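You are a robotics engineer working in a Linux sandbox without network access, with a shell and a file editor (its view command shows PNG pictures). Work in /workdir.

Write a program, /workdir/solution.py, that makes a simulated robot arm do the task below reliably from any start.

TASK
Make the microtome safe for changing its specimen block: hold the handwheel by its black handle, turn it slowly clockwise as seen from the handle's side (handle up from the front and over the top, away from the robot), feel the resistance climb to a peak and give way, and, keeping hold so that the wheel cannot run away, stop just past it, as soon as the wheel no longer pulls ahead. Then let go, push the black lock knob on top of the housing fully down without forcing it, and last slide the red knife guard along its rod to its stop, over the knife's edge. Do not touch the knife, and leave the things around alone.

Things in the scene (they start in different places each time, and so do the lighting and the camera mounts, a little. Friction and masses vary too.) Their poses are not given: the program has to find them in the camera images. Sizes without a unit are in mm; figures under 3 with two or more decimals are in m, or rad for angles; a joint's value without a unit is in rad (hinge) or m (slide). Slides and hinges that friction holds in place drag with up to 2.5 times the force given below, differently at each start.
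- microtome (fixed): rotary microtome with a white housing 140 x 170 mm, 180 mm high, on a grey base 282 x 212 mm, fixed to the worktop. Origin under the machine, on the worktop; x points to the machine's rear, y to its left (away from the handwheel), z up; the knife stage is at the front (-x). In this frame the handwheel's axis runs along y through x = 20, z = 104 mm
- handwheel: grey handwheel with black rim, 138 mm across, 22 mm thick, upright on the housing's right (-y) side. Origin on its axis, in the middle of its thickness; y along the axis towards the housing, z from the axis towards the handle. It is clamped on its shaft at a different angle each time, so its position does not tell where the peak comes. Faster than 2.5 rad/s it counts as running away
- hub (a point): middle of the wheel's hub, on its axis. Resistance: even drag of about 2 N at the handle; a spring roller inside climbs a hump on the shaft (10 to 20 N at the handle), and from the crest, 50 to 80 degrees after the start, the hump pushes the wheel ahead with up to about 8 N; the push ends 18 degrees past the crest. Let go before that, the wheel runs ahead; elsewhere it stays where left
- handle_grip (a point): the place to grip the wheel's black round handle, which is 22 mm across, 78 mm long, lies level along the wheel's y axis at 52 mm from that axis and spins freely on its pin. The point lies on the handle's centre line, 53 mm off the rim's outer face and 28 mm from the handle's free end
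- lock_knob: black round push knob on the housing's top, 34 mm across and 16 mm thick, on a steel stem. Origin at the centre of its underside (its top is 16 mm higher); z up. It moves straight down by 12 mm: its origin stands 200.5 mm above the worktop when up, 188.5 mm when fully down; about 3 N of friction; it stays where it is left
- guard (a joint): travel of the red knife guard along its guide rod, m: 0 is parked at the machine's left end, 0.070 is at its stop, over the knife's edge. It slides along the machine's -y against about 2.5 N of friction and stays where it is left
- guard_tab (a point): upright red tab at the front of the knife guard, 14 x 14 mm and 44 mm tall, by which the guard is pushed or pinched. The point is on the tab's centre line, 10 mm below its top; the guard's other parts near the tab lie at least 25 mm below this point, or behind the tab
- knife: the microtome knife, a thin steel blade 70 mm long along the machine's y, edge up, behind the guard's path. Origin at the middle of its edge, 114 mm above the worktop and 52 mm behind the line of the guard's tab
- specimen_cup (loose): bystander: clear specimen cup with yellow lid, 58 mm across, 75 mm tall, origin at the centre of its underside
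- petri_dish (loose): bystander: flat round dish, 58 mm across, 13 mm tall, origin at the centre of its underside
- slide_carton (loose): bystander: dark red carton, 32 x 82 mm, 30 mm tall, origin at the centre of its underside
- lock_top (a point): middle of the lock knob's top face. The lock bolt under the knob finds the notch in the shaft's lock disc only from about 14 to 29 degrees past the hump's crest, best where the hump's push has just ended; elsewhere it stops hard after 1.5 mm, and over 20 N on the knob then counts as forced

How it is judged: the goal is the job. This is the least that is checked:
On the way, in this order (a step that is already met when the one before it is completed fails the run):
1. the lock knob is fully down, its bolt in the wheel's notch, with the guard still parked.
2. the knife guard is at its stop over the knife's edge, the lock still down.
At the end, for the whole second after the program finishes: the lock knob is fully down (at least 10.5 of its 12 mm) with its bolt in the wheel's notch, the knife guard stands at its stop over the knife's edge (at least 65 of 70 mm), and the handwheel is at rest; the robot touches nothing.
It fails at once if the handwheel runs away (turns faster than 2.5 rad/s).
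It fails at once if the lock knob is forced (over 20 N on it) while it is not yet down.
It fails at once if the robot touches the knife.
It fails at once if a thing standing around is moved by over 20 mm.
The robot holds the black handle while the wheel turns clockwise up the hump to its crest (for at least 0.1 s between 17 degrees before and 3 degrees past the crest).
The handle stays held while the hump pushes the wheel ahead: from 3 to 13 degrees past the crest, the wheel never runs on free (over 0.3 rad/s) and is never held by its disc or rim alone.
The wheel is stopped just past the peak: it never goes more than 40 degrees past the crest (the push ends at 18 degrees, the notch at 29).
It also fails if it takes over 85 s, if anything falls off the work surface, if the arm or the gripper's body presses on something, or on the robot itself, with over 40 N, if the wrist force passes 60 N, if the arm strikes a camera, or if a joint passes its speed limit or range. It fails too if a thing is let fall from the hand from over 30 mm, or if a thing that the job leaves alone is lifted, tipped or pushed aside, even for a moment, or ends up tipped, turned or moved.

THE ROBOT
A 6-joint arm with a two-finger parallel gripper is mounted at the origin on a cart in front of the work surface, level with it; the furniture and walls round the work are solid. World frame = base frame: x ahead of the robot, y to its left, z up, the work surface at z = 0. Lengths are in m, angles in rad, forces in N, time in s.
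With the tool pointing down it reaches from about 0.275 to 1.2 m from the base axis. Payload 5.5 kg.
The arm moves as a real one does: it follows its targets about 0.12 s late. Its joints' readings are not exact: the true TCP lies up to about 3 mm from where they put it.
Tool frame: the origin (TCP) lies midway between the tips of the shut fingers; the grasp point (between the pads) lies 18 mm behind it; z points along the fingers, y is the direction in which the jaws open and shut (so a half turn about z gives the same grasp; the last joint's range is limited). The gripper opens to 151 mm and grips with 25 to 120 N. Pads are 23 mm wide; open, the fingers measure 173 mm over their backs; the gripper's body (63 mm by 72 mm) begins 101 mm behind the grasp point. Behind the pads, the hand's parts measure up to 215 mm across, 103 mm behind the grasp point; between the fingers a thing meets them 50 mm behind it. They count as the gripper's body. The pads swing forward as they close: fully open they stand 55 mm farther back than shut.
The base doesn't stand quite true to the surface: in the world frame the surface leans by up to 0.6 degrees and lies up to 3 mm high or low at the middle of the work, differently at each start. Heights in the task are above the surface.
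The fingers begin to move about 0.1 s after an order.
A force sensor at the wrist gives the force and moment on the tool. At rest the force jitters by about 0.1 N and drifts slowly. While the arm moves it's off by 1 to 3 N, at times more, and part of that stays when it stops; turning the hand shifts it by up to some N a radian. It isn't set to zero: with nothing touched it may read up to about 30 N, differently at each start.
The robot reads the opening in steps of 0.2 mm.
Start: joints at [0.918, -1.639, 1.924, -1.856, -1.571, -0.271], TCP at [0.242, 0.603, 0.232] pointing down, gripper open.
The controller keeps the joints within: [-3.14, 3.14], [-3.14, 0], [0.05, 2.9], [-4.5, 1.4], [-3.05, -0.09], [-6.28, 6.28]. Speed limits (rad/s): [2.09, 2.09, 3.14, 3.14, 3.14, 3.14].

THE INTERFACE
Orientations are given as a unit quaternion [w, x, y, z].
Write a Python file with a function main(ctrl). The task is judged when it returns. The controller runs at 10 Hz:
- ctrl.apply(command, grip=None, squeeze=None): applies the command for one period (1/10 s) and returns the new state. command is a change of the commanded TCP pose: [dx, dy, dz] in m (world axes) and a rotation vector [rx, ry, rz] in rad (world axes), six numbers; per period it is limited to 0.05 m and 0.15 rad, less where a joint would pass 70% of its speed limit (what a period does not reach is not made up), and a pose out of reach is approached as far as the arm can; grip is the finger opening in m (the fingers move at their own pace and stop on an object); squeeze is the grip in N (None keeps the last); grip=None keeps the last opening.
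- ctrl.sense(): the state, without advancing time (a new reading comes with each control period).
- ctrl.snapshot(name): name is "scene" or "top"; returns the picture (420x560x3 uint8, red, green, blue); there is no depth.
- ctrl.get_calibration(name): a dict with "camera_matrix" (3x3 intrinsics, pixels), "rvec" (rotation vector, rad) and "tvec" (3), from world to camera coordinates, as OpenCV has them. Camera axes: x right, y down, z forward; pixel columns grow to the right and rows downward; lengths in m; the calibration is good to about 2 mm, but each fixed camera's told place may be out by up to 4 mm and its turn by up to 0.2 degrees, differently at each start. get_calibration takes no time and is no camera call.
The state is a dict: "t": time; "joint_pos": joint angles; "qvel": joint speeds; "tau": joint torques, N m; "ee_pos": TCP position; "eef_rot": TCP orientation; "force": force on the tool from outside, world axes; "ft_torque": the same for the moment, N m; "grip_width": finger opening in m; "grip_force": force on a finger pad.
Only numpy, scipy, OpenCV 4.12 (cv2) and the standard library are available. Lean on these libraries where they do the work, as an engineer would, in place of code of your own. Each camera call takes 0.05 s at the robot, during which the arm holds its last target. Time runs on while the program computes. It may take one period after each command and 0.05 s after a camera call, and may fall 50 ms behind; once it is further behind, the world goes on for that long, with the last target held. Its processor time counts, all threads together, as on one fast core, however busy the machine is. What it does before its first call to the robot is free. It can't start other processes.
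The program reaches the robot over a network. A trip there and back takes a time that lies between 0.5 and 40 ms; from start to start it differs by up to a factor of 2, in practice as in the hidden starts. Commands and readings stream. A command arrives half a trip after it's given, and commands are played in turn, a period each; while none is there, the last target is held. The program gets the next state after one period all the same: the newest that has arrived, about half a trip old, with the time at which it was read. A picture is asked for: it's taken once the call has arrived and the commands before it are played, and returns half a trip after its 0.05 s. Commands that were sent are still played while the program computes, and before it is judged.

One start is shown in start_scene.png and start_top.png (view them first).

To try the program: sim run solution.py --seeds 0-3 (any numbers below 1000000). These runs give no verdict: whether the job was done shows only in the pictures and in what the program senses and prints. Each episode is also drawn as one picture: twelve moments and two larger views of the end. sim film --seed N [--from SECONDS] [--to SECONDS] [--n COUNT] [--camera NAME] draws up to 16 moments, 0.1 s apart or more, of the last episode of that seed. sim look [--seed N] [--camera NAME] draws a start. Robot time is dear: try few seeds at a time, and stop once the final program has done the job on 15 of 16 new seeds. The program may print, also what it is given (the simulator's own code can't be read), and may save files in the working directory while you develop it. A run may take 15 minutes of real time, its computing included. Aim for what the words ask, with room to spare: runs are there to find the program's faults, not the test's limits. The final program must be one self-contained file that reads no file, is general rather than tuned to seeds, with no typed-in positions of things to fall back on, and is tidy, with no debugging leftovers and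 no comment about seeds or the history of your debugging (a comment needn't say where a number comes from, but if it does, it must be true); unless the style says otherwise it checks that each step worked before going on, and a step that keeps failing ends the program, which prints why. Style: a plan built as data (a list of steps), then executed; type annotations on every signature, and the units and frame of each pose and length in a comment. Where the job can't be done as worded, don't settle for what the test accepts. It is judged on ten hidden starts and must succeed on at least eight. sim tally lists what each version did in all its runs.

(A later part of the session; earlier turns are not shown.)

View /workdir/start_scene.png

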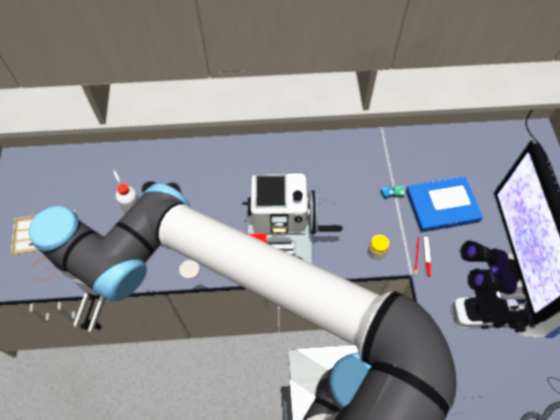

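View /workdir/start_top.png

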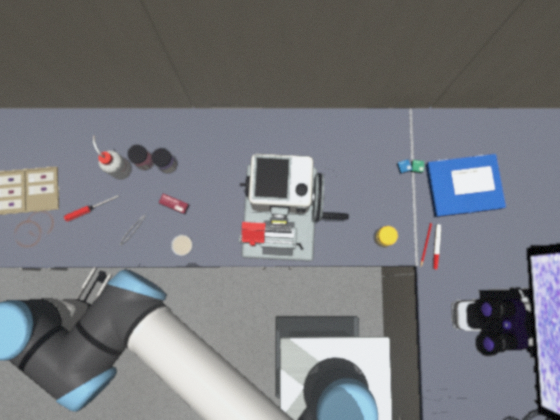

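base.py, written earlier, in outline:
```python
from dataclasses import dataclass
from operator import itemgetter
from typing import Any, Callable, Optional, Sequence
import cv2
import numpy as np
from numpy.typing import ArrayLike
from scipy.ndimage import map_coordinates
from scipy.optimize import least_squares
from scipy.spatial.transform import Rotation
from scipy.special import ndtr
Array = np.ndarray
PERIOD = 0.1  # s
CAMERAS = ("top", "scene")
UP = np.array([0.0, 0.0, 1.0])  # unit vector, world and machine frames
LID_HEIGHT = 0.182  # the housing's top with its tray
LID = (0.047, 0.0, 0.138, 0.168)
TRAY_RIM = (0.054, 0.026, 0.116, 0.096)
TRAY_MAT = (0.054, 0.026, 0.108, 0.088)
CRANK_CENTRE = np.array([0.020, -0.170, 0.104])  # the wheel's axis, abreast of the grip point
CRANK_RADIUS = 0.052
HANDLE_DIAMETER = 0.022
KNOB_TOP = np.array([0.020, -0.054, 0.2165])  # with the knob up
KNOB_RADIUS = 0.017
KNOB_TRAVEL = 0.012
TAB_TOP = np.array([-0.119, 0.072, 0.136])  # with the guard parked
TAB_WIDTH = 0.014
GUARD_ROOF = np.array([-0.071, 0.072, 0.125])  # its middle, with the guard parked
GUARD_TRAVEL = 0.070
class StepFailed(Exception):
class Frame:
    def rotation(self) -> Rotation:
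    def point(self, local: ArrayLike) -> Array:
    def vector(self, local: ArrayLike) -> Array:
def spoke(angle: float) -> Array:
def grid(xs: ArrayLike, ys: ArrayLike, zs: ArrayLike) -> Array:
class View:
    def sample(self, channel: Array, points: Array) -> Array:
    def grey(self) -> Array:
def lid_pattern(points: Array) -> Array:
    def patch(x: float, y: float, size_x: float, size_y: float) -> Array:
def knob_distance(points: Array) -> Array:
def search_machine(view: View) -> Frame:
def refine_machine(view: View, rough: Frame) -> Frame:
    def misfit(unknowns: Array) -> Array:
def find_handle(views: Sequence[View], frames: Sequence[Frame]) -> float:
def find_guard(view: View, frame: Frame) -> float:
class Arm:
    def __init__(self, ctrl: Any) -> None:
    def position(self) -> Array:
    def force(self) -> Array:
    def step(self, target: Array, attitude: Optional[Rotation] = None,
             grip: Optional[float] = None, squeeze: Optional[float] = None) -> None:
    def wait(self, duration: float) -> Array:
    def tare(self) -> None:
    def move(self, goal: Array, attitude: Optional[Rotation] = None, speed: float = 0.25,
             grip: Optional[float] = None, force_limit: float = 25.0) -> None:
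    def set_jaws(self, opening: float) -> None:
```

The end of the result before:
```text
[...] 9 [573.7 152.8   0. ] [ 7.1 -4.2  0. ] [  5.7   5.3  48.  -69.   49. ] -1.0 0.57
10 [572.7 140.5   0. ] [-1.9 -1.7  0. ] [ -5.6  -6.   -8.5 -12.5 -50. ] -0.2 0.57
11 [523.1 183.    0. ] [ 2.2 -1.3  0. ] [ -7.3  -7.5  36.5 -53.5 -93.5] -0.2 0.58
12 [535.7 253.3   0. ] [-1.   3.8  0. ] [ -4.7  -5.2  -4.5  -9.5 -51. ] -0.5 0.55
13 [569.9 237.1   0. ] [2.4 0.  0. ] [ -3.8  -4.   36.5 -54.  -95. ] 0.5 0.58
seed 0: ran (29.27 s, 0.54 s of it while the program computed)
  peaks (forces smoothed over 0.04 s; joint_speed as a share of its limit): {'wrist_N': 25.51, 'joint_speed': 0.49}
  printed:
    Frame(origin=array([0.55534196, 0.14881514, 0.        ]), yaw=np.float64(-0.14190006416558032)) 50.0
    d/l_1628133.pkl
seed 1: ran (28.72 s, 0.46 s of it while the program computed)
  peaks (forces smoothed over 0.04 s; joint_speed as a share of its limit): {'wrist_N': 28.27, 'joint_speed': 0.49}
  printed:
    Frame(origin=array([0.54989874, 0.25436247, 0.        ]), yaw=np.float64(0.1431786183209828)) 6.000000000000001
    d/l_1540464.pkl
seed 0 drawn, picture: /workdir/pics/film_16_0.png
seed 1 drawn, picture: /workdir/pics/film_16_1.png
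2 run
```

```bash
cd /workdir; cat > pl.py <<'E'
import pickle,sys,numpy as np
from base import *
fn,yaw,a0=sys.argv[1],float(sys.argv[2]),np.radians(float(sys.argv[3]))
L,_=pickle.load(open(fn,'rb'));m=Frame(np.zeros(3),yaw);Ri=m.rotation.inv()
T=np.cumsum([l['cmd'][:3] for l in L],0)+L[0]['ee_pos']
np.set_printoptions(precision=1,suppress=True,floatmode='fixed')
i0=[i for i,l in enumerate(L) if 'tare' in l['who']][-1];z=L[i0]['force'];a=a0
for i,l in enumerate(L):
    if l['who'][0]=='turn':a+=np.radians(.7)
    if (i<i0 and i%6) or (l['who'][0]!='main' and i%3):continue
    f=Ri.apply(l['force']-z)
    print('%.1f'%l['t'],l['who'][0],'a%.1f'%np.degrees(a),Ri.apply(l['ee_pos']-L[i0]['ee_pos'])*1e3,'e',Ri.apply(l['ee_pos']-T[i])*1e3,'F',f,'res %.1f rad %.1f w %.1f g %.0f'%(-f@spoke(a+np.pi/2),f@spoke(a),l['grip_width']*1e3,l['grip_force']))
E
python3 pl.py d/l_1628133.pkl -.142 50; python3 pl.py d/l_1540464.pkl .143 6
```

View /workdir/pics/film_16_0.png

```text
1.1 move a50.0 [-366.0  575.3  105.4] e [-2.4  3.4 -0.5] F [0.4 0.7 0.3] res -0.5 rad 0.0 w 150.8 g 0
1.7 move a50.0 [-304.8  488.7  119.2] e [-25.9  37.6  -5.7] F [0.7 1.1 0.1] res -0.6 rad -0.4 w 61.9 g 0
2.3 move a50.0 [-191.6  327.3  144.5] e [-20.0  29.3  -4.5] F [1.4 0.0 0.1] res -1.1 rad -0.8 w 60.0 g 0
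2.9 move a50.0 [-148.4  254.6  151.6] e [-6.0 27.0  2.9] F [1.3 2.5 0.6] res -1.4 rad -0.4 w 60.0 g 0
3.5 move a50.0 [-109.9   82.7  132.7] e [-8.8 40.8  4.6] F [ 0.5 -0.6 -1.1] res 0.4 rad -1.1 w 60.0 g 0
4.1 move a50.0 [-70.5  -0.5 104.0] e [-28.7  -0.3  29.6] F [-1.3 -0.7  1.0] res 0.3 rad 1.6 w 60.0 g 0
4.7 move a50.0 [-12.5  -0.0  40.7] e [-2.4  0.2  7.2] F [-0.2 -0.2  0.6] res -0.2 rad 0.6 w 60.0 g 0
5.3 move a50.0 [-1.9 -0.0  6.1] e [-1.7  0.2  4.9] F [-0.1  0.3 -0.2] res 0.2 rad -0.1 w 60.0 g 0
5.9 wait a50.0 [ 0.0 -0.0  0.1] e [-0.2  0.2  0.0] F [-0.1  0.0  0.0] res 0.1 rad 0.1 w 40.0 g 0
6.4 main a50.0 [-0.0 -0.0  0.0] e [-0.2  0.2 -0.1] F [-0.1  0.1  0.1] res 0.1 rad 0.1 w 40.0 g 0
6.5 main a50.0 [-0.0 -0.0  0.0] e [-0.2  0.2 -0.0] F [-0.1  0.1  0.1] res -0.0 rad 0.2 w 40.0 g 0
6.6 main a50.0 [-0.0 -0.0  0.0] e [-0.2  0.2 -0.0] F [-0.0 -0.0  0.2] res -0.1 rad 0.1 w 39.0 g 0
6.7 main a50.0 [-0.0 -0.0  0.0] e [-0.2  0.2 -0.0] F [-0.1  0.1  0.1] res 0.0 rad 0.1 w 38.0 g 0
6.8 main a50.0 [0.0 0.0 0.0] e [-0.2  0.2 -0.0] F [-0.2  0.1  0.1] res 0.1 rad 0.2 w 36.9 g 0
6.9 main a50.0 [ 0.0 -0.0  0.1] e [-0.2  0.2  0.0] F [-0.1  0.1  0.0] res 0.1 rad 0.1 w 36.1 g 0
7.0 main a50.0 [-0.0 -0.0  0.0] e [-0.2  0.2 -0.1] F [-0.1  0.1  0.2] res -0.0 rad 0.2 w 35.1 g 0
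7.1 main a50.0 [ 0.0 -0.0  0.1] e [-0.2  0.2 -0.0] F [-0.0  0.0  0.1] res -0.1 rad 0.1 w 34.0 g 0
7.2 main a50.0 [-0.0 -0.0  0.0] e [-0.2  0.2 -0.0] F [-0.0  0.1  0.1] res -0.0 rad 0.1 w 33.0 g 0
7.3 main a50.0 [ 0.0 -0.0  0.1] e [-0.1  0.2  0.0] F [-0.1 -0.0  0.1] res 0.0 rad 0.1 w 32.0 g 0
7.4 main a50.0 [ 0.0 -0.0  0.1] e [-0.1  0.2  0.0] F [-0.1 -0.0  0.0] res 0.1 rad 0.1 w 31.0 g 0
7.5 main a50.0 [ 0.0 -0.0  0.1] e [-0.1  0.2  0.0] F [-0.0  0.3  0.2] res -0.1 rad 0.1 w 29.9 g 0
7.6 main a50.0 [ 0.1 -0.0  0.1] e [-0.1  0.2  0.0] F [0.5 0.1 0.3] res -0.5 rad -0.1 w 29.1 g 0
7.7 main a50.0 [ 0.1 -0.0  0.2] e [-0.0  0.2  0.1] F [1.1 0.3 0.4] res -1.1 rad -0.4 w 28.0 g 1
7.8 main a50.0 [ 0.2 -0.0  0.2] e [-0.0  0.2  0.2] F [1.3 0.2 0.4] res -1.3 rad -0.5 w 27.0 g 1
7.9 main a50.0 [ 0.2 -0.0  0.2] e [-0.1  0.2  0.1] F [1.3 0.3 0.4] res -1.3 rad -0.6 w 26.0 g 1
8.0 main a50.0 [ 0.2 -0.0  0.2] e [-0.0  0.2  0.2] F [1.2 0.3 0.4] res -1.2 rad -0.5 w 25.0 g 1
8.1 main a50.0 [ 0.3 -0.0  0.3] e [-0.0  0.2  0.2] F [1.3 0.3 0.6] res -1.3 rad -0.4 w 24.1 g 1
8.2 main a50.0 [ 0.3 -0.0  0.3] e [-0.0  0.2  0.2] F [1.2 0.3 0.7] res -1.4 rad -0.3 w 23.1 g 1
8.3 main a50.0 [ 0.3 -0.0  0.3] e [-0.0  0.2  0.2] F [1.2 0.2 0.8] res -1.4 rad -0.2 w 22.1 g 1
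8.4 main a50.0 [ 0.4 -0.1  0.3] e [-0.0  0.2  0.2] F [-0.2  0.3  1.9] res -1.1 rad 1.6 w 21.4 g 11
8.5 main a50.0 [ 0.4 -0.1  0.4] e [0.0 0.2 0.2] F [-1.5  0.3  3.6] res -1.1 rad 3.7 w 20.7 g 23
8.6 main a50.0 [ 0.4 -0.1  0.4] e [0.0 0.1 0.2] F [-1.9  0.2  3.7] res -0.9 rad 4.1 w 20.5 g 25
8.7 main a50.0 [ 0.4 -0.0  0.4] e [0.1 0.2 0.3] F [-1.9  0.1  3.7] res -1.0 rad 4.0 w 20.5 g 25
8.8 main a50.0 [ 0.4 -0.0  0.4] e [0.0 0.2 0.3] F [-1.7  0.2  3.7] res -1.1 rad 3.9 w 20.5 g 25
8.9 main a50.0 [ 0.4 -0.1  0.4] e [0.0 0.1 0.3] F [-1.4  0.2  3.5] res -1.2 rad 3.6 w 20.5 g 25
9.0 main a50.0 [ 0.4 -0.1  0.4] e [0.1 0.1 0.3] F [-1.5  0.2  3.6] res -1.2 rad 3.7 w 20.5 g 25
9.1 main a50.0 [ 0.4 -0.1  0.4] e [0.0 0.2 0.2] F [-1.5  0.2  3.6] res -1.2 rad 3.7 w 20.5 g 25
9.2 main a50.0 [ 0.3 -0.1  0.4] e [-0.0  0.1  0.3] F [-6.2  0.0  8.1] res -0.4 rad 10.2 w 18.6 g 61
9.3 main a50.0 [ 0.4 -0.1  0.5] e [0.1 0.1 0.4] F [-5.8 -0.0  7.8] res -0.5 rad 9.7 w 18.6 g 61
9.4 main a50.0 [ 0.3 -0.1  0.5] e [0.1 0.1 0.4] F [-5.7 -0.1  7.9] res -0.7 rad 9.7 w 18.6 g 61
9.5 main a50.0 [ 0.3 -0.1  0.4] e [0.1 0.1 0.4] F [-5.3 -0.1  7.5] res -0.8 rad 9.1 w 18.6 g 61
9.6 main a50.0 [ 0.3 -0.2  0.4] e [0.1 0.1 0.4] F [-4.9 -0.3  7.4] res -1.0 rad 8.8 w 18.6 g 61
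9.7 main a50.0 [ 0.3 -0.1  0.5] e [0.1 0.1 0.4] F [-5.0 -0.4  7.3] res -0.9 rad 8.8 w 18.6 g 61
9.8 turn a50.7 [ 0.3 -0.2  0.5] e [-0.3  0.1 -0.1] F [-4.8 -0.6  7.1] res -0.8 rad 8.5 w 18.6 g 61
10.1 turn a52.8 [ 0.9 -0.1  1.1] e [-1.1  0.1 -0.8] F [-6.8 -0.5  4.3] res 2.8 rad 7.6 w 18.6 g 61
10.4 turn a54.9 [ 2.3 -0.1  2.4] e [-1.1  0.1 -0.8] F [-5.4 -0.5  3.1] res 2.7 rad 5.6 w 18.6 g 61
10.7 turn a57.0 [ 3.8 -0.1  3.7] e [-1.1  0.2 -0.7] F [-4.6 -0.7  2.6] res 2.4 rad 4.7 w 18.6 g 60
11.0 turn a59.1 [ 5.3 -0.1  4.8] e [-1.1  0.2 -0.7] F [-4.4 -0.4  2.3] res 2.6 rad 4.2 w 18.6 g 60
11.3 turn a61.2 [ 6.8 -0.1  5.8] e [-1.3  0.2 -0.8] F [-6.1 -0.5  2.0] res 4.3 rad 4.7 w 18.6 g 60
11.6 turn a63.3 [ 8.4 -0.2  6.9] e [-1.2  0.2 -0.7] F [-5.8 -0.5  2.5] res 4.0 rad 4.8 w 18.6 g 60
11.9 turn a65.4 [10.1 -0.1  7.9] e [-1.2  0.2 -0.6] F [-4.8 -0.0  2.1] res 3.5 rad 3.9 w 18.6 g 60
12.2 turn a67.5 [11.8 -0.2  8.8] e [-1.2  0.2 -0.6] F [-4.8  0.0  2.0] res 3.7 rad 3.7 w 18.6 g 60
12.5 turn a69.6 [13.5 -0.1  9.5] e [-1.3  0.2 -0.6] F [-4.7  0.1  2.3] res 3.6 rad 3.8 w 18.6 g 60
12.8 turn a71.7 [15.3 -0.2 10.4] e [-1.2  0.2 -0.5] F [-4.4  0.1  2.5] res 3.4 rad 3.7 w 18.6 g 60
13.1 turn a73.8 [17.1 -0.1 11.1] e [-1.2  0.2 -0.5] F [-4.1 -0.2  2.6] res 3.2 rad 3.6 w 18.6 g 60
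13.4 turn a75.9 [18.9 -0.2 11.8] e [-1.2  0.2 -0.4] F [-4.7  0.1  2.5] res 4.0 rad 3.6 w 18.6 g 60
13.7 turn a78.0 [20.8 -0.2 12.4] e [-1.2  0.2 -0.3] F [-4.1 -0.2  2.5] res 3.5 rad 3.3 w 18.6 g 60
14.0 turn a80.1 [22.6 -0.2 12.9] e [-1.2  0.2 -0.3] F [-4.3  0.4  2.6] res 3.7 rad 3.3 w 18.6 g 60
14.3 turn a82.2 [24.5 -0.2 13.3] e [-1.2  0.2 -0.3] F [-4.1  0.0  2.7] res 3.7 rad 3.2 w 18.6 g 60
14.6 turn a84.3 [26.4 -0.2 13.7] e [-1.2  0.2 -0.2] F [-3.8 -0.3  2.5] res 3.5 rad 2.8 w 18.6 g 60
14.9 turn a86.4 [28.3 -0.2 13.9] e [-1.1  0.2 -0.2] F [-3.6 -0.1  2.6] res 3.4 rad 2.8 w 18.6 g 60
15.2 turn a88.5 [30.2 -0.2 14.2] e [-1.1  0.2 -0.0] F [-3.4  0.2  3.0] res 3.3 rad 3.0 w 18.6 g 60
15.5 turn a90.6 [32.1 -0.2 14.3] e [-1.1  0.2 -0.0] F [-3.4 -0.2  2.8] res 3.5 rad 2.8 w 18.6 g 60
15.8 turn a92.7 [34.1 -0.2 14.4] e [-1.1  0.2  0.0] F [-3.0  0.4  2.8] res 3.2 rad 2.6 w 18.6 g 60
16.1 turn a94.8 [36.0 -0.2 14.4] e [-1.1  0.2  0.0] F [-2.9  0.5  3.0] res 3.2 rad 2.7 w 18.6 g 60
16.4 turn a96.9 [37.9 -0.2 14.4] e [-1.1  0.2  0.1] F [-6.8 -0.1  5.4] res 7.4 rad 4.6 w 18.6 g 61
16.7 turn a99.0 [39.5 -0.2 14.1] e [-1.4  0.2 -0.0] F [-5.2  0.8  5.7] res 6.1 rad 4.8 w 18.6 g 61
17.0 turn a101.1 [41.4 -0.2 14.0] e [-1.4  0.1  0.0] F [-13.7  -0.5  10.5] res 15.5 rad 7.7 w 18.6 g 62
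17.3 turn a103.2 [43.2 -0.3 13.8] e [-1.5  0.1 -0.1] F [-2.9 -0.2  3.9] res 3.8 rad 3.2 w 18.6 g 60
17.6 turn a105.3 [45.2 -0.2 13.5] e [-1.4  0.2 -0.0] F [-13.6  -0.4   8.9] res 15.5 rad 4.9 w 18.6 g 62
17.9 turn a107.4 [47.0 -0.2 13.1] e [-1.5  0.2 -0.0] F [-14.3   0.3  10.0] res 16.6 rad 5.2 w 18.6 g 62
18.2 turn a109.5 [49.0 -0.2 12.7] e [-1.2  0.2  0.1] F [-6.7  0.0  3.9] res 7.6 rad 1.4 w 18.6 g 61
18.5 turn a111.6 [50.9 -0.2 12.1] e [-1.2  0.2  0.2] F [-4.4  0.2  3.6] res 5.4 rad 1.7 w 18.6 g 61
18.8 turn a113.7 [52.7 -0.2 11.5] e [-1.1  0.2  0.2] F [-2.9  0.4  1.8] res 3.4 rad 0.4 w 18.6 g 60
19.1 turn a115.8 [54.6 -0.2 10.9] e [-1.0  0.2  0.4] F [-0.7  0.2  0.7] res 0.9 rad 0.3 w 18.6 g 60
19.4 turn a117.9 [56.4 -0.1 10.0] e [-0.9  0.2  0.4] F [ 0.8  0.5 -0.4] res -0.9 rad 0.1 w 18.6 g 60
19.7 turn a120.0 [58.1 -0.2  9.2] e [-0.8  0.2  0.5] F [ 2.3  0.7 -0.6] res -2.2 rad 0.6 w 18.6 g 60
20.0 turn a122.1 [59.9 -0.1  8.3] e [-0.7  0.2  0.6] F [ 3.4 -0.6 -1.1] res -3.5 rad 0.8 w 18.6 g 60
20.3 turn a124.2 [61.5 -0.2  7.4] e [-0.7  0.2  0.7] F [ 4.0 -0.1 -1.6] res -4.2 rad 1.0 w 18.6 g 60
20.6 turn a126.3 [63.2 -0.1  6.4] e [-0.6  0.2  0.7] F [ 4.4  0.4 -1.5] res -4.4 rad 1.4 w 18.6 g 60
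20.9 turn a128.4 [64.7 -0.1  5.3] e [-0.6  0.2  0.8] F [ 2.9 -0.3 -0.3] res -2.4 rad 1.6 w 18.6 g 61
21.2 turn a130.5 [66.3 -0.2  4.2] e [-0.6  0.1  0.8] F [1.2 0.5 2.0] res 0.4 rad 2.3 w 18.6 g 61
21.5 turn a132.6 [67.8 -0.1  3.1] e [-0.5  0.2  0.9] F [-0.3  0.9  3.3] res 2.5 rad 2.2 w 18.6 g 61
21.8 turn a134.7 [69.2 -0.1  1.8] e [-0.5  0.2  0.9] F [0.2 1.0 3.3] res 2.1 rad 2.5 w 18.6 g 61
22.1 turn a136.8 [70.7 -0.1  0.6] e [-0.4  0.2  1.0] F [0.3 0.7 3.2] res 2.1 rad 2.4 w 18.6 g 61
22.4 turn a138.9 [72.0 -0.1 -0.7] e [-0.4  0.1  1.1] F [0.4 0.7 3.1] res 2.1 rad 2.3 w 18.6 g 61
22.7 turn a141.0 [73.4 -0.1 -2.1] e [-0.3  0.1  1.1] F [0.7 0.3 3.1] res 2.0 rad 2.5 w 18.6 g 61
23.0 turn a143.1 [74.6 -0.1 -3.6] e [-0.3  0.1  1.1] F [0.8 0.2 3.3] res 2.1 rad 2.6 w 18.6 g 61
23.3 turn a145.2 [75.8 -0.1 -5.1] e [-0.3  0.1  1.1] F [1.0 0.4 3.1] res 2.0 rad 2.5 w 18.6 g 61
23.6 turn a147.3 [77.0 -0.0 -6.5] e [-0.2  0.1  1.2] F [1.0 0.2 3.0] res 2.0 rad 2.5 w 18.6 g 61
23.9 turn a149.4 [78.1 -0.1 -8.1] e [-0.2  0.1  1.2] F [1.5 0.5 3.0] res 1.8 rad 2.9 w 18.6 g 61
24.2 turn a151.5 [79.1 -0.0 -9.7] e [-0.2  0.2  1.2] F [2.0 0.4 2.8] res 1.5 rad 3.1 w 18.6 g 61
24.5 turn a153.6 [ 80.2  -0.0 -11.3] e [-0.1  0.1  1.2] F [1.6 0.6 3.0] res 1.9 rad 2.8 w 18.6 g 61
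24.8 turn a155.7 [ 81.1  -0.0 -13.0] e [-0.1  0.1  1.3] F [1.9 1.0 2.9] res 1.9 rad 2.9 w 18.6 g 61
25.1 turn a157.8 [ 81.9   0.0 -14.6] e [-0.1  0.1  1.3] F [1.9 0.6 2.7] res 1.8 rad 2.8 w 18.6 g 61
25.4 turn a159.9 [ 82.8   0.0 -16.4] e [0.0 0.2 1.4] F [2.2 0.8 2.5] res 1.6 rad 2.9 w 18.6 g 61
25.7 wait a160.6 [ 83.4   0.0 -17.8] e [0.3 0.1 0.5] F [2.5 0.7 2.8] res 1.8 rad 3.3 w 18.6 g 61
26.0 wait a160.6 [ 83.4   0.0 -17.8] e [0.4 0.1 0.5] F [2.3 0.5 2.9] res 2.0 rad 3.1 w 18.6 g 61
26.3 wait a160.6 [ 83.4   0.0 -17.8] e [0.4 0.1 0.5] F [2.3 0.5 2.7] res 1.8 rad 3.1 w 18.6 g 61
26.6 set_jaws a160.6 [ 83.4   0.0 -17.8] e [0.4 0.1 0.5] F [2.4 0.5 2.7] res 1.8 rad 3.1 w 18.6 g 61
26.9 set_jaws a160.6 [ 82.9   0.1 -18.3] e [-0.1  0.2  0.0] F [-0.1  0.0  0.6] res 0.6 rad 0.1 w 59.0 g 0
27.2 wait a160.6 [ 82.8   0.1 -18.3] e [-0.2  0.2 -0.0] F [-0.0  0.0  0.6] res 0.5 rad 0.1 w 60.0 g 0
27.5 move a160.6 [ 82.6   0.1 -18.1] e [ 1.5  0.2 -5.8] F [ 0.5 -0.0 -0.6] res -0.7 rad 0.3 w 60.0 g 0
27.8 move a160.6 [73.4  0.1 12.1] e [  6.3   0.2 -20.9] F [-0.6  0.4  0.9] res 1.1 rad -0.3 w 60.0 g 0
1.0 move a6.0 [-228.4  558.8  139.8] e [-1.6  4.9 -0.8] F [-0.6 -0.2 -0.9] res 1.0 rad 0.5 w 150.8 g 0
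1.6 move a6.0 [-189.1  440.9  159.6] e [-13.6  43.4  -7.0] F [-0.8  0.8 -1.8] res 1.9 rad 0.6 w 61.0 g 0
2.2 move a6.0 [-136.7  280.2  186.2] e [-3.2 10.6 -1.6] F [ 0.9 -1.9 -1.0] res 0.9 rad -1.0 w 60.0 g 0
2.8 move a6.0 [-112.6  177.8  177.6] e [-9.0 43.2  4.8] F [-0.3  0.4  0.5] res -0.5 rad 0.3 w 60.0 g 0
3.4 move a6.0 [-76.1  11.1 158.9] e [-2.6 11.5  1.1] F [ 0.1 -2.3 -0.6] res 0.6 rad -0.2 w 60.0 g 0
4.0 move a6.0 [-18.0   0.1  52.5] e [-3.7  0.5  6.1] F [ 0.5  0.2 -2.9] res 2.8 rad -0.8 w 60.0 g 0
4.6 move a6.0 [-5.9 -0.0 19.0] e [-2.8  0.4  8.7] F [-0.0 -0.1 -0.0] res 0.0 rad 0.0 w 60.0 g 0
5.2 set_jaws a6.0 [-0.0  0.0 -0.0] e [-0.1  0.4 -0.0] F [ 0.0 -0.0  0.2] res -0.2 rad -0.0 w 40.0 g 0
5.8 wait a6.0 [0.0 0.0 0.0] e [-0.1  0.4 -0.0] F [0.0 0.0 0.0] res 0.0 rad 0.0 w 40.0 g 0
5.9 main a6.0 [-0.0  0.0 -0.1] e [-0.1  0.4 -0.1] F [ 0.0  0.1 -0.0] res 0.0 rad -0.0 w 40.0 g 0
6.0 main a6.0 [-0.0  0.0 -0.0] e [-0.1  0.4 -0.0] F [-0.1  0.1  0.0] res -0.0 rad 0.1 w 40.0 g 0
6.1 main a6.0 [-0.0 -0.0 -0.0] e [-0.1  0.4 -0.0] F [ 0.1  0.1 -0.0] res 0.0 rad -0.1 w 39.0 g 0
6.2 main a6.0 [ 0.0 -0.0  0.0] e [-0.1  0.4  0.0] F [ 0.1 -0.0  0.0] res -0.0 rad -0.1 w 38.0 g 0
6.3 main a6.0 [-0.0  0.0  0.0] e [-0.1  0.4 -0.0] F [0.1 0.1 0.1] res -0.1 rad -0.1 w 36.9 g 0
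6.4 main a6.0 [-0.0 -0.0  0.0] e [-0.1  0.4 -0.0] F [0.0 0.0 0.1] res -0.1 rad -0.0 w 36.1 g 0
6.5 main a6.0 [-0.0  0.0 -0.0] e [-0.1  0.4 -0.1] F [-0.0  0.1 -0.0] res 0.0 rad 0.0 w 35.1 g 0
6.6 main a6.0 [-0.0 -0.0 -0.0] e [-0.1  0.4 -0.0] F [0.1 0.0 0.1] res -0.1 rad -0.1 w 34.0 g 0
6.7 main a6.0 [-0.1 -0.0 -0.1] e [-0.1  0.4 -0.1] F [0.1 0.1 0.2] res -0.2 rad -0.0 w 33.0 g 0
6.8 main a6.0 [-0.0  0.0 -0.0] e [-0.1  0.4 -0.1] F [0.2 0.0 0.1] res -0.1 rad -0.2 w 32.0 g 0
6.9 main a6.0 [-0.0  0.0 -0.0] e [-0.1  0.4 -0.0] F [-0.0 -0.0  0.1] res -0.1 rad 0.0 w 31.0 g 0
7.0 main a6.0 [-0.0  0.0 -0.0] e [-0.1  0.4 -0.1] F [0.0 0.2 0.0] res -0.0 rad -0.0 w 29.9 g 0
7.1 main a6.0 [ 0.0 -0.0  0.0] e [-0.1  0.4 -0.0] F [0.1 0.0 0.1] res -0.1 rad -0.1 w 29.1 g 0
7.2 main a6.0 [-0.0  0.0 -0.0] e [-0.1  0.4 -0.0] F [-0.1  0.1  0.2] res -0.1 rad 0.1 w 28.0 g 0
7.3 main a6.0 [-0.0 -0.0  0.0] e [-0.1  0.4 -0.0] F [ 0.1 -0.0  0.1] res -0.2 rad -0.1 w 27.0 g 0
7.4 main a6.0 [-0.0  0.0 -0.0] e [-0.1  0.4 -0.0] F [-0.0  0.0  0.1] res -0.1 rad 0.0 w 26.0 g 0
7.5 main a6.0 [-0.0  0.0 -0.0] e [-0.1  0.4 -0.0] F [0.0 0.0 0.0] res -0.0 rad -0.0 w 25.0 g 0
7.6 main a6.0 [0.1 0.0 0.1] e [0.0 0.4 0.1] F [1.0 0.3 0.4] res -0.5 rad -0.9 w 23.9 g 0
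7.7 main a6.0 [0.3 0.0 0.3] e [0.2 0.4 0.3] F [2.7 0.6 0.8] res -1.1 rad -2.6 w 23.1 g 1
7.8 main a6.0 [ 0.4 -0.0  0.4] e [0.3 0.3 0.4] F [3.2 0.7 1.1] res -1.4 rad -3.0 w 22.1 g 2
7.9 main a6.0 [0.5 0.0 0.4] e [0.3 0.4 0.3] F [3.5 0.7 1.1] res -1.5 rad -3.4 w 21.4 g 11
8.0 main a6.0 [0.5 0.0 0.4] e [0.2 0.4 0.3] F [2.9 0.6 1.5] res -1.8 rad -2.7 w 20.7 g 22
8.1 main a6.0 [ 0.5 -0.0  0.4] e [0.1 0.4 0.3] F [2.1 0.4 1.5] res -1.8 rad -2.0 w 20.5 g 26
8.2 main a6.0 [ 0.5 -0.0  0.3] e [0.1 0.3 0.2] F [1.8 0.5 1.4] res -1.6 rad -1.6 w 20.5 g 26
8.3 main a6.0 [ 0.5 -0.0  0.4] e [0.1 0.3 0.2] F [1.4 0.4 1.6] res -1.7 rad -1.3 w 20.5 g 26
8.4 main a6.0 [ 0.6 -0.0  0.3] e [0.1 0.4 0.2] F [1.2 0.2 1.6] res -1.7 rad -1.0 w 20.5 g 26
8.5 main a6.0 [ 0.5 -0.0  0.3] e [0.0 0.4 0.1] F [1.1 0.2 1.5] res -1.6 rad -1.0 w 20.5 g 26
8.6 main a6.0 [ 0.6 -0.0  0.3] e [0.0 0.4 0.1] F [0.8 0.2 1.6] res -1.6 rad -0.6 w 20.5 g 26
8.7 main a6.0 [ 0.5 -0.0  0.2] e [-0.0  0.4  0.1] F [-0.3 -0.2  1.3] res -1.3 rad 0.4 w 18.5 g 61
8.8 main a6.0 [0.5 0.0 0.2] e [-0.1  0.4  0.0] F [-0.4 -0.0  1.5] res -1.4 rad 0.6 w 18.5 g 62
8.9 main a6.0 [0.4 0.0 0.2] e [-0.1  0.4 -0.0] F [-0.4 -0.3  1.5] res -1.4 rad 0.6 w 18.5 g 62
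9.0 main a6.0 [ 0.5 -0.0  0.2] e [-0.1  0.4  0.1] F [-0.5 -0.0  1.5] res -1.4 rad 0.6 w 18.5 g 62
9.1 main a6.0 [ 0.5 -0.0  0.2] e [-0.1  0.4  0.0] F [-0.5 -0.1  1.4] res -1.4 rad 0.7 w 18.5 g 62
9.2 main a6.0 [ 0.5 -0.0  0.2] e [-0.1  0.4  0.1] F [-0.5 -0.1  1.5] res -1.4 rad 0.6 w 18.5 g 62
9.4 turn a7.4 [0.4 0.0 0.5] e [-0.3  0.4 -0.9] F [ 2.0 -0.6 -2.7] res 2.4 rad -2.3 w 18.3 g 61
9.7 turn a9.5 [0.6 0.0 2.2] e [-0.4  0.4 -1.1] F [ 1.3 -0.5 -2.4] res 2.2 rad -1.7 w 18.3 g 61
10.0 turn a11.6 [ 0.9 -0.0  4.1] e [-0.5  0.4 -1.1] F [-0.3 -0.7 -2.9] res 2.9 rad -0.3 w 18.3 g 61
10.3 turn a13.7 [ 1.2 -0.0  5.9] e [-0.6  0.4 -1.2] F [-0.4 -0.9 -2.6] res 2.7 rad -0.3 w 18.3 g 61
10.6 turn a15.8 [ 1.6 -0.0  7.6] e [-0.7  0.5 -1.2] F [-1.1 -0.6 -2.5] res 2.7 rad 0.4 w 18.3 g 61
10.9 turn a17.9 [ 2.1 -0.0  9.4] e [-0.8  0.5 -1.3] F [-1.6 -0.5 -2.3] res 2.7 rad 0.8 w 18.3 g 61
11.2 turn a20.0 [ 2.6 -0.0 11.2] e [-0.8  0.5 -1.3] F [-2.3 -0.4 -2.0] res 2.7 rad 1.5 w 18.3 g 61
11.5 turn a22.1 [ 3.2 -0.1 13.0] e [-0.9  0.5 -1.3] F [-2.8 -0.7 -2.0] res 2.9 rad 1.8 w 18.3 g 61
11.8 turn a24.2 [ 3.8 -0.0 14.8] e [-0.9  0.5 -1.3] F [-3.3 -0.5 -1.9] res 3.1 rad 2.3 w 18.3 g 61
12.1 turn a26.3 [ 4.5 -0.0 16.4] e [-1.0  0.5 -1.4] F [-2.9 -0.9 -3.0] res 4.0 rad 1.3 w 18.3 g 61
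12.4 turn a28.4 [ 5.2 -0.0 18.1] e [-1.1  0.5 -1.4] F [-3.7 -0.8 -2.5] res 3.9 rad 2.0 w 18.3 g 61
12.7 turn a30.5 [ 6.1 -0.0 19.8] e [-1.1  0.6 -1.4] F [-4.4 -0.0 -1.5] res 3.5 rad 3.1 w 18.3 g 61
13.0 turn a32.6 [ 7.0 -0.1 21.5] e [-1.1  0.5 -1.4] F [-4.3 -0.4 -1.6] res 3.6 rad 2.8 w 18.3 g 61
13.3 turn a34.7 [ 7.9 -0.1 23.2] e [-1.2  0.5 -1.4] F [-4.6 -0.0 -1.3] res 3.7 rad 3.0 w 18.3 g 61
13.6 turn a36.8 [ 9.0 -0.1 24.8] e [-1.2  0.5 -1.4] F [-4.6 -0.3 -1.1] res 3.6 rad 3.0 w 18.3 g 61
13.9 turn a38.9 [10.0 -0.1 26.4] e [-1.2  0.5 -1.3] F [-4.7 -0.0 -1.5] res 4.1 rad 2.7 w 18.3 g 61
14.2 turn a41.0 [11.2 -0.1 27.9] e [-1.2  0.5 -1.3] F [-4.7 -0.0 -0.6] res 3.5 rad 3.2 w 18.3 g 62
14.5 turn a43.1 [12.4 -0.1 29.5] e [-1.2  0.5 -1.2] F [-5.0  0.1 -0.8] res 4.0 rad 3.1 w 18.3 g 62
14.8 turn a45.2 [13.7 -0.1 31.0] e [-1.2  0.5 -1.2] F [-4.6 -0.2 -0.6] res 3.7 rad 2.8 w 18.3 g 62
15.1 turn a47.3 [15.0 -0.2 32.4] e [-1.2  0.5 -1.1] F [-4.8 -0.4 -0.3] res 3.7 rad 3.1 w 18.3 g 62
15.4 turn a49.4 [16.4 -0.2 33.8] e [-1.2  0.4 -1.1] F [-4.6 -0.4 -0.4] res 3.7 rad 2.7 w 18.3 g 62
15.7 turn a51.5 [17.8 -0.2 35.1] e [-1.2  0.5 -1.0] F [-4.5 -0.4 -0.5] res 3.9 rad 2.4 w 18.3 g 62
16.0 turn a53.6 [19.3 -0.2 36.4] e [-1.2  0.4 -1.0] F [-4.8 -0.5 -0.2] res 4.0 rad 2.7 w 18.3 g 62
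16.3 turn a55.7 [20.8 -0.2 37.6] e [-1.2  0.5 -0.9] F [-4.6 -0.2  0.1] res 3.7 rad 2.7 w 18.3 g 62
16.6 turn a57.8 [22.3 -0.2 38.7] e [-1.2  0.4 -0.9] F [-4.4 -0.2  0.1] res 3.7 rad 2.4 w 18.3 g 62
16.9 turn a59.9 [23.9 -0.2 39.9] e [-1.2  0.4 -0.8] F [-4.1 -0.1  0.2] res 3.4 rad 2.2 w 18.3 g 62
17.2 turn a62.0 [25.5 -0.2 40.8] e [-1.2  0.5 -0.9] F [-5.4  0.0  0.2] res 4.7 rad 2.7 w 18.3 g 62
17.5 turn a64.1 [26.6 -0.3 41.4] e [-1.8  0.4 -1.3] F [-12.1  -1.2   1.9] res 10.0 rad 6.9 w 18.3 g 62
17.8 turn a66.2 [27.6 -0.3 41.8] e [-2.4  0.5 -1.9] F [-19.1  -1.6   2.8] res 16.3 rad 10.3 w 18.3 g 63
18.1 turn a68.3 [29.8 -0.2 43.2] e [-1.9  0.5 -1.4] F [-10.9  -1.1   0.0] res 10.2 rad 4.1 w 18.3 g 62
18.4 turn a70.4 [30.9 -0.3 43.5] e [-2.5  0.5 -1.8] F [-19.2  -1.9   2.9] res 17.1 rad 9.2 w 18.3 g 63
18.7 turn a72.5 [32.1 -0.3 43.9] e [-3.0  0.5 -2.3] F [-27.0  -2.5   5.0] res 24.2 rad 12.9 w 18.3 g 64
19.0 turn a74.6 [34.8 -0.3 45.5] e [-2.1  0.6 -1.5] F [-9.6 -0.7 -2.6] res 9.9 rad -0.0 w 18.3 g 62
19.3 turn a76.7 [36.1 -0.3 45.7] e [-2.6  0.6 -1.8] F [-19.3  -1.2   2.5] res 18.2 rad 6.9 w 18.3 g 63
19.6 turn a78.8 [38.8 -0.3 46.9] e [-1.8  0.7 -1.2] F [-3.9 -0.3 -4.9] res 4.8 rad -4.1 w 18.3 g 62
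19.9 turn a80.9 [40.9 -0.3 47.3] e [-1.6  0.6 -0.9] F [-1.5  0.5 -4.9] res 2.3 rad -4.6 w 18.3 g 61
20.2 turn a83.0 [43.0 -0.3 47.8] e [-1.3  0.6 -0.6] F [ 0.4  0.9 -4.5] res 0.1 rad -4.5 w 18.3 g 61
20.5 turn a85.1 [45.1 -0.3 48.0] e [-1.1  0.5 -0.4] F [ 2.6  0.8 -4.6] res -2.2 rad -4.8 w 18.3 g 61
20.8 turn a87.2 [47.2 -0.4 48.3] e [-1.0  0.5 -0.1] F [ 2.3  0.3 -2.8] res -2.2 rad -2.9 w 18.3 g 61
21.1 turn a89.3 [49.2 -0.4 48.4] e [-0.8  0.5 -0.0] F [ 4.6  1.4 -3.5] res -4.6 rad -3.5 w 18.3 g 61
21.4 turn a91.4 [51.2 -0.4 48.3] e [-0.8  0.5  0.1] F [ 4.0  1.3 -2.4] res -4.1 rad -2.3 w 18.3 g 62
21.7 turn a93.5 [53.1 -0.4 48.3] e [-0.8  0.4  0.2] F [ 2.5  0.5 -0.6] res -2.6 rad -0.4 w 18.3 g 62
22.0 turn a95.6 [55.0 -0.4 48.2] e [-0.8  0.4  0.2] F [0.1 0.8 1.1] res 0.0 rad 1.1 w 18.3 g 62
22.3 turn a97.7 [56.9 -0.4 48.0] e [-0.8  0.3  0.2] F [-1.8  0.3  2.8] res 2.2 rad 2.6 w 18.3 g 62
22.6 turn a99.8 [58.7 -0.4 47.8] e [-0.9  0.4  0.2] F [-1.7  0.4  2.9] res 2.2 rad 2.6 w 18.3 g 62
22.9 turn a101.9 [60.7 -0.4 47.6] e [-0.8  0.4  0.3] F [-1.3  0.4  2.5] res 1.8 rad 2.2 w 18.3 g 62
23.2 turn a104.0 [62.5 -0.4 47.2] e [-0.8  0.3  0.3] F [-1.4  0.3  2.4] res 2.0 rad 2.0 w 18.3 g 62
23.5 turn a106.1 [64.4 -0.4 46.8] e [-0.8  0.3  0.3] F [-1.3 -0.3  2.3] res 1.9 rad 1.8 w 18.3 g 62
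23.8 turn a108.2 [66.2 -0.4 46.3] e [-0.8  0.3  0.4] F [-1.2 -0.2  2.2] res 1.8 rad 1.7 w 18.3 g 62
24.1 turn a110.3 [68.0 -0.4 45.8] e [-0.8  0.3  0.4] F [-1.2 -0.2  1.8] res 1.7 rad 1.3 w 18.3 g 62
24.4 turn a112.4 [69.9 -0.4 45.2] e [-0.8  0.3  0.4] F [-1.3 -0.2  1.9] res 1.9 rad 1.2 w 18.3 g 62
24.7 turn a114.5 [71.7 -0.4 44.5] e [-0.7  0.3  0.5] F [-0.9 -0.0  1.9] res 1.5 rad 1.3 w 18.3 g 62
25.0 turn a116.6 [73.4 -0.4 43.8] e [-0.7  0.3  0.5] F [-0.6 -0.3  1.7] res 1.3 rad 1.3 w 18.3 g 62
25.3 wait a116.6 [74.2 -0.5 43.4] e [0.0 0.3 0.2] F [-0.3  0.2  2.1] res 1.2 rad 1.7 w 18.3 g 62
25.6 wait a116.6 [74.2 -0.4 43.4] e [0.0 0.3 0.2] F [-0.5  0.3  2.1] res 1.4 rad 1.7 w 18.3 g 62
25.9 wait a116.6 [74.2 -0.5 43.4] e [0.1 0.3 0.2] F [-0.4  0.3  2.1] res 1.3 rad 1.7 w 18.3 g 62
26.2 set_jaws a116.6 [74.0 -0.3 43.2] e [-0.1  0.4 -0.1] F [-0.0  0.3 -0.1] res -0.0 rad -0.1 w 28.7 g 0
26.5 wait a116.6 [74.1 -0.4 43.3] e [-0.1  0.4  0.0] F [ 0.2  0.3 -0.1] res -0.3 rad -0.0 w 60.0 g 0
26.8 wait a116.6 [74.0 -0.4 43.2] e [-0.1  0.4 -0.1] F [0.2 0.4 0.0] res -0.2 rad 0.1 w 60.0 g 0
27.1 move a116.6 [72.2 -0.4 48.0] e [  4.3   0.4 -15.4] F [ 0.5  0.2 -1.8] res -1.3 rad -1.4 w 60.0 g 0
27.4 move a116.6 [60.0 -0.5 89.6] e [  3.6   0.3 -10.9] F [-0.4  0.6  1.5] res 1.0 rad 1.2 w 60.0 g 0
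```

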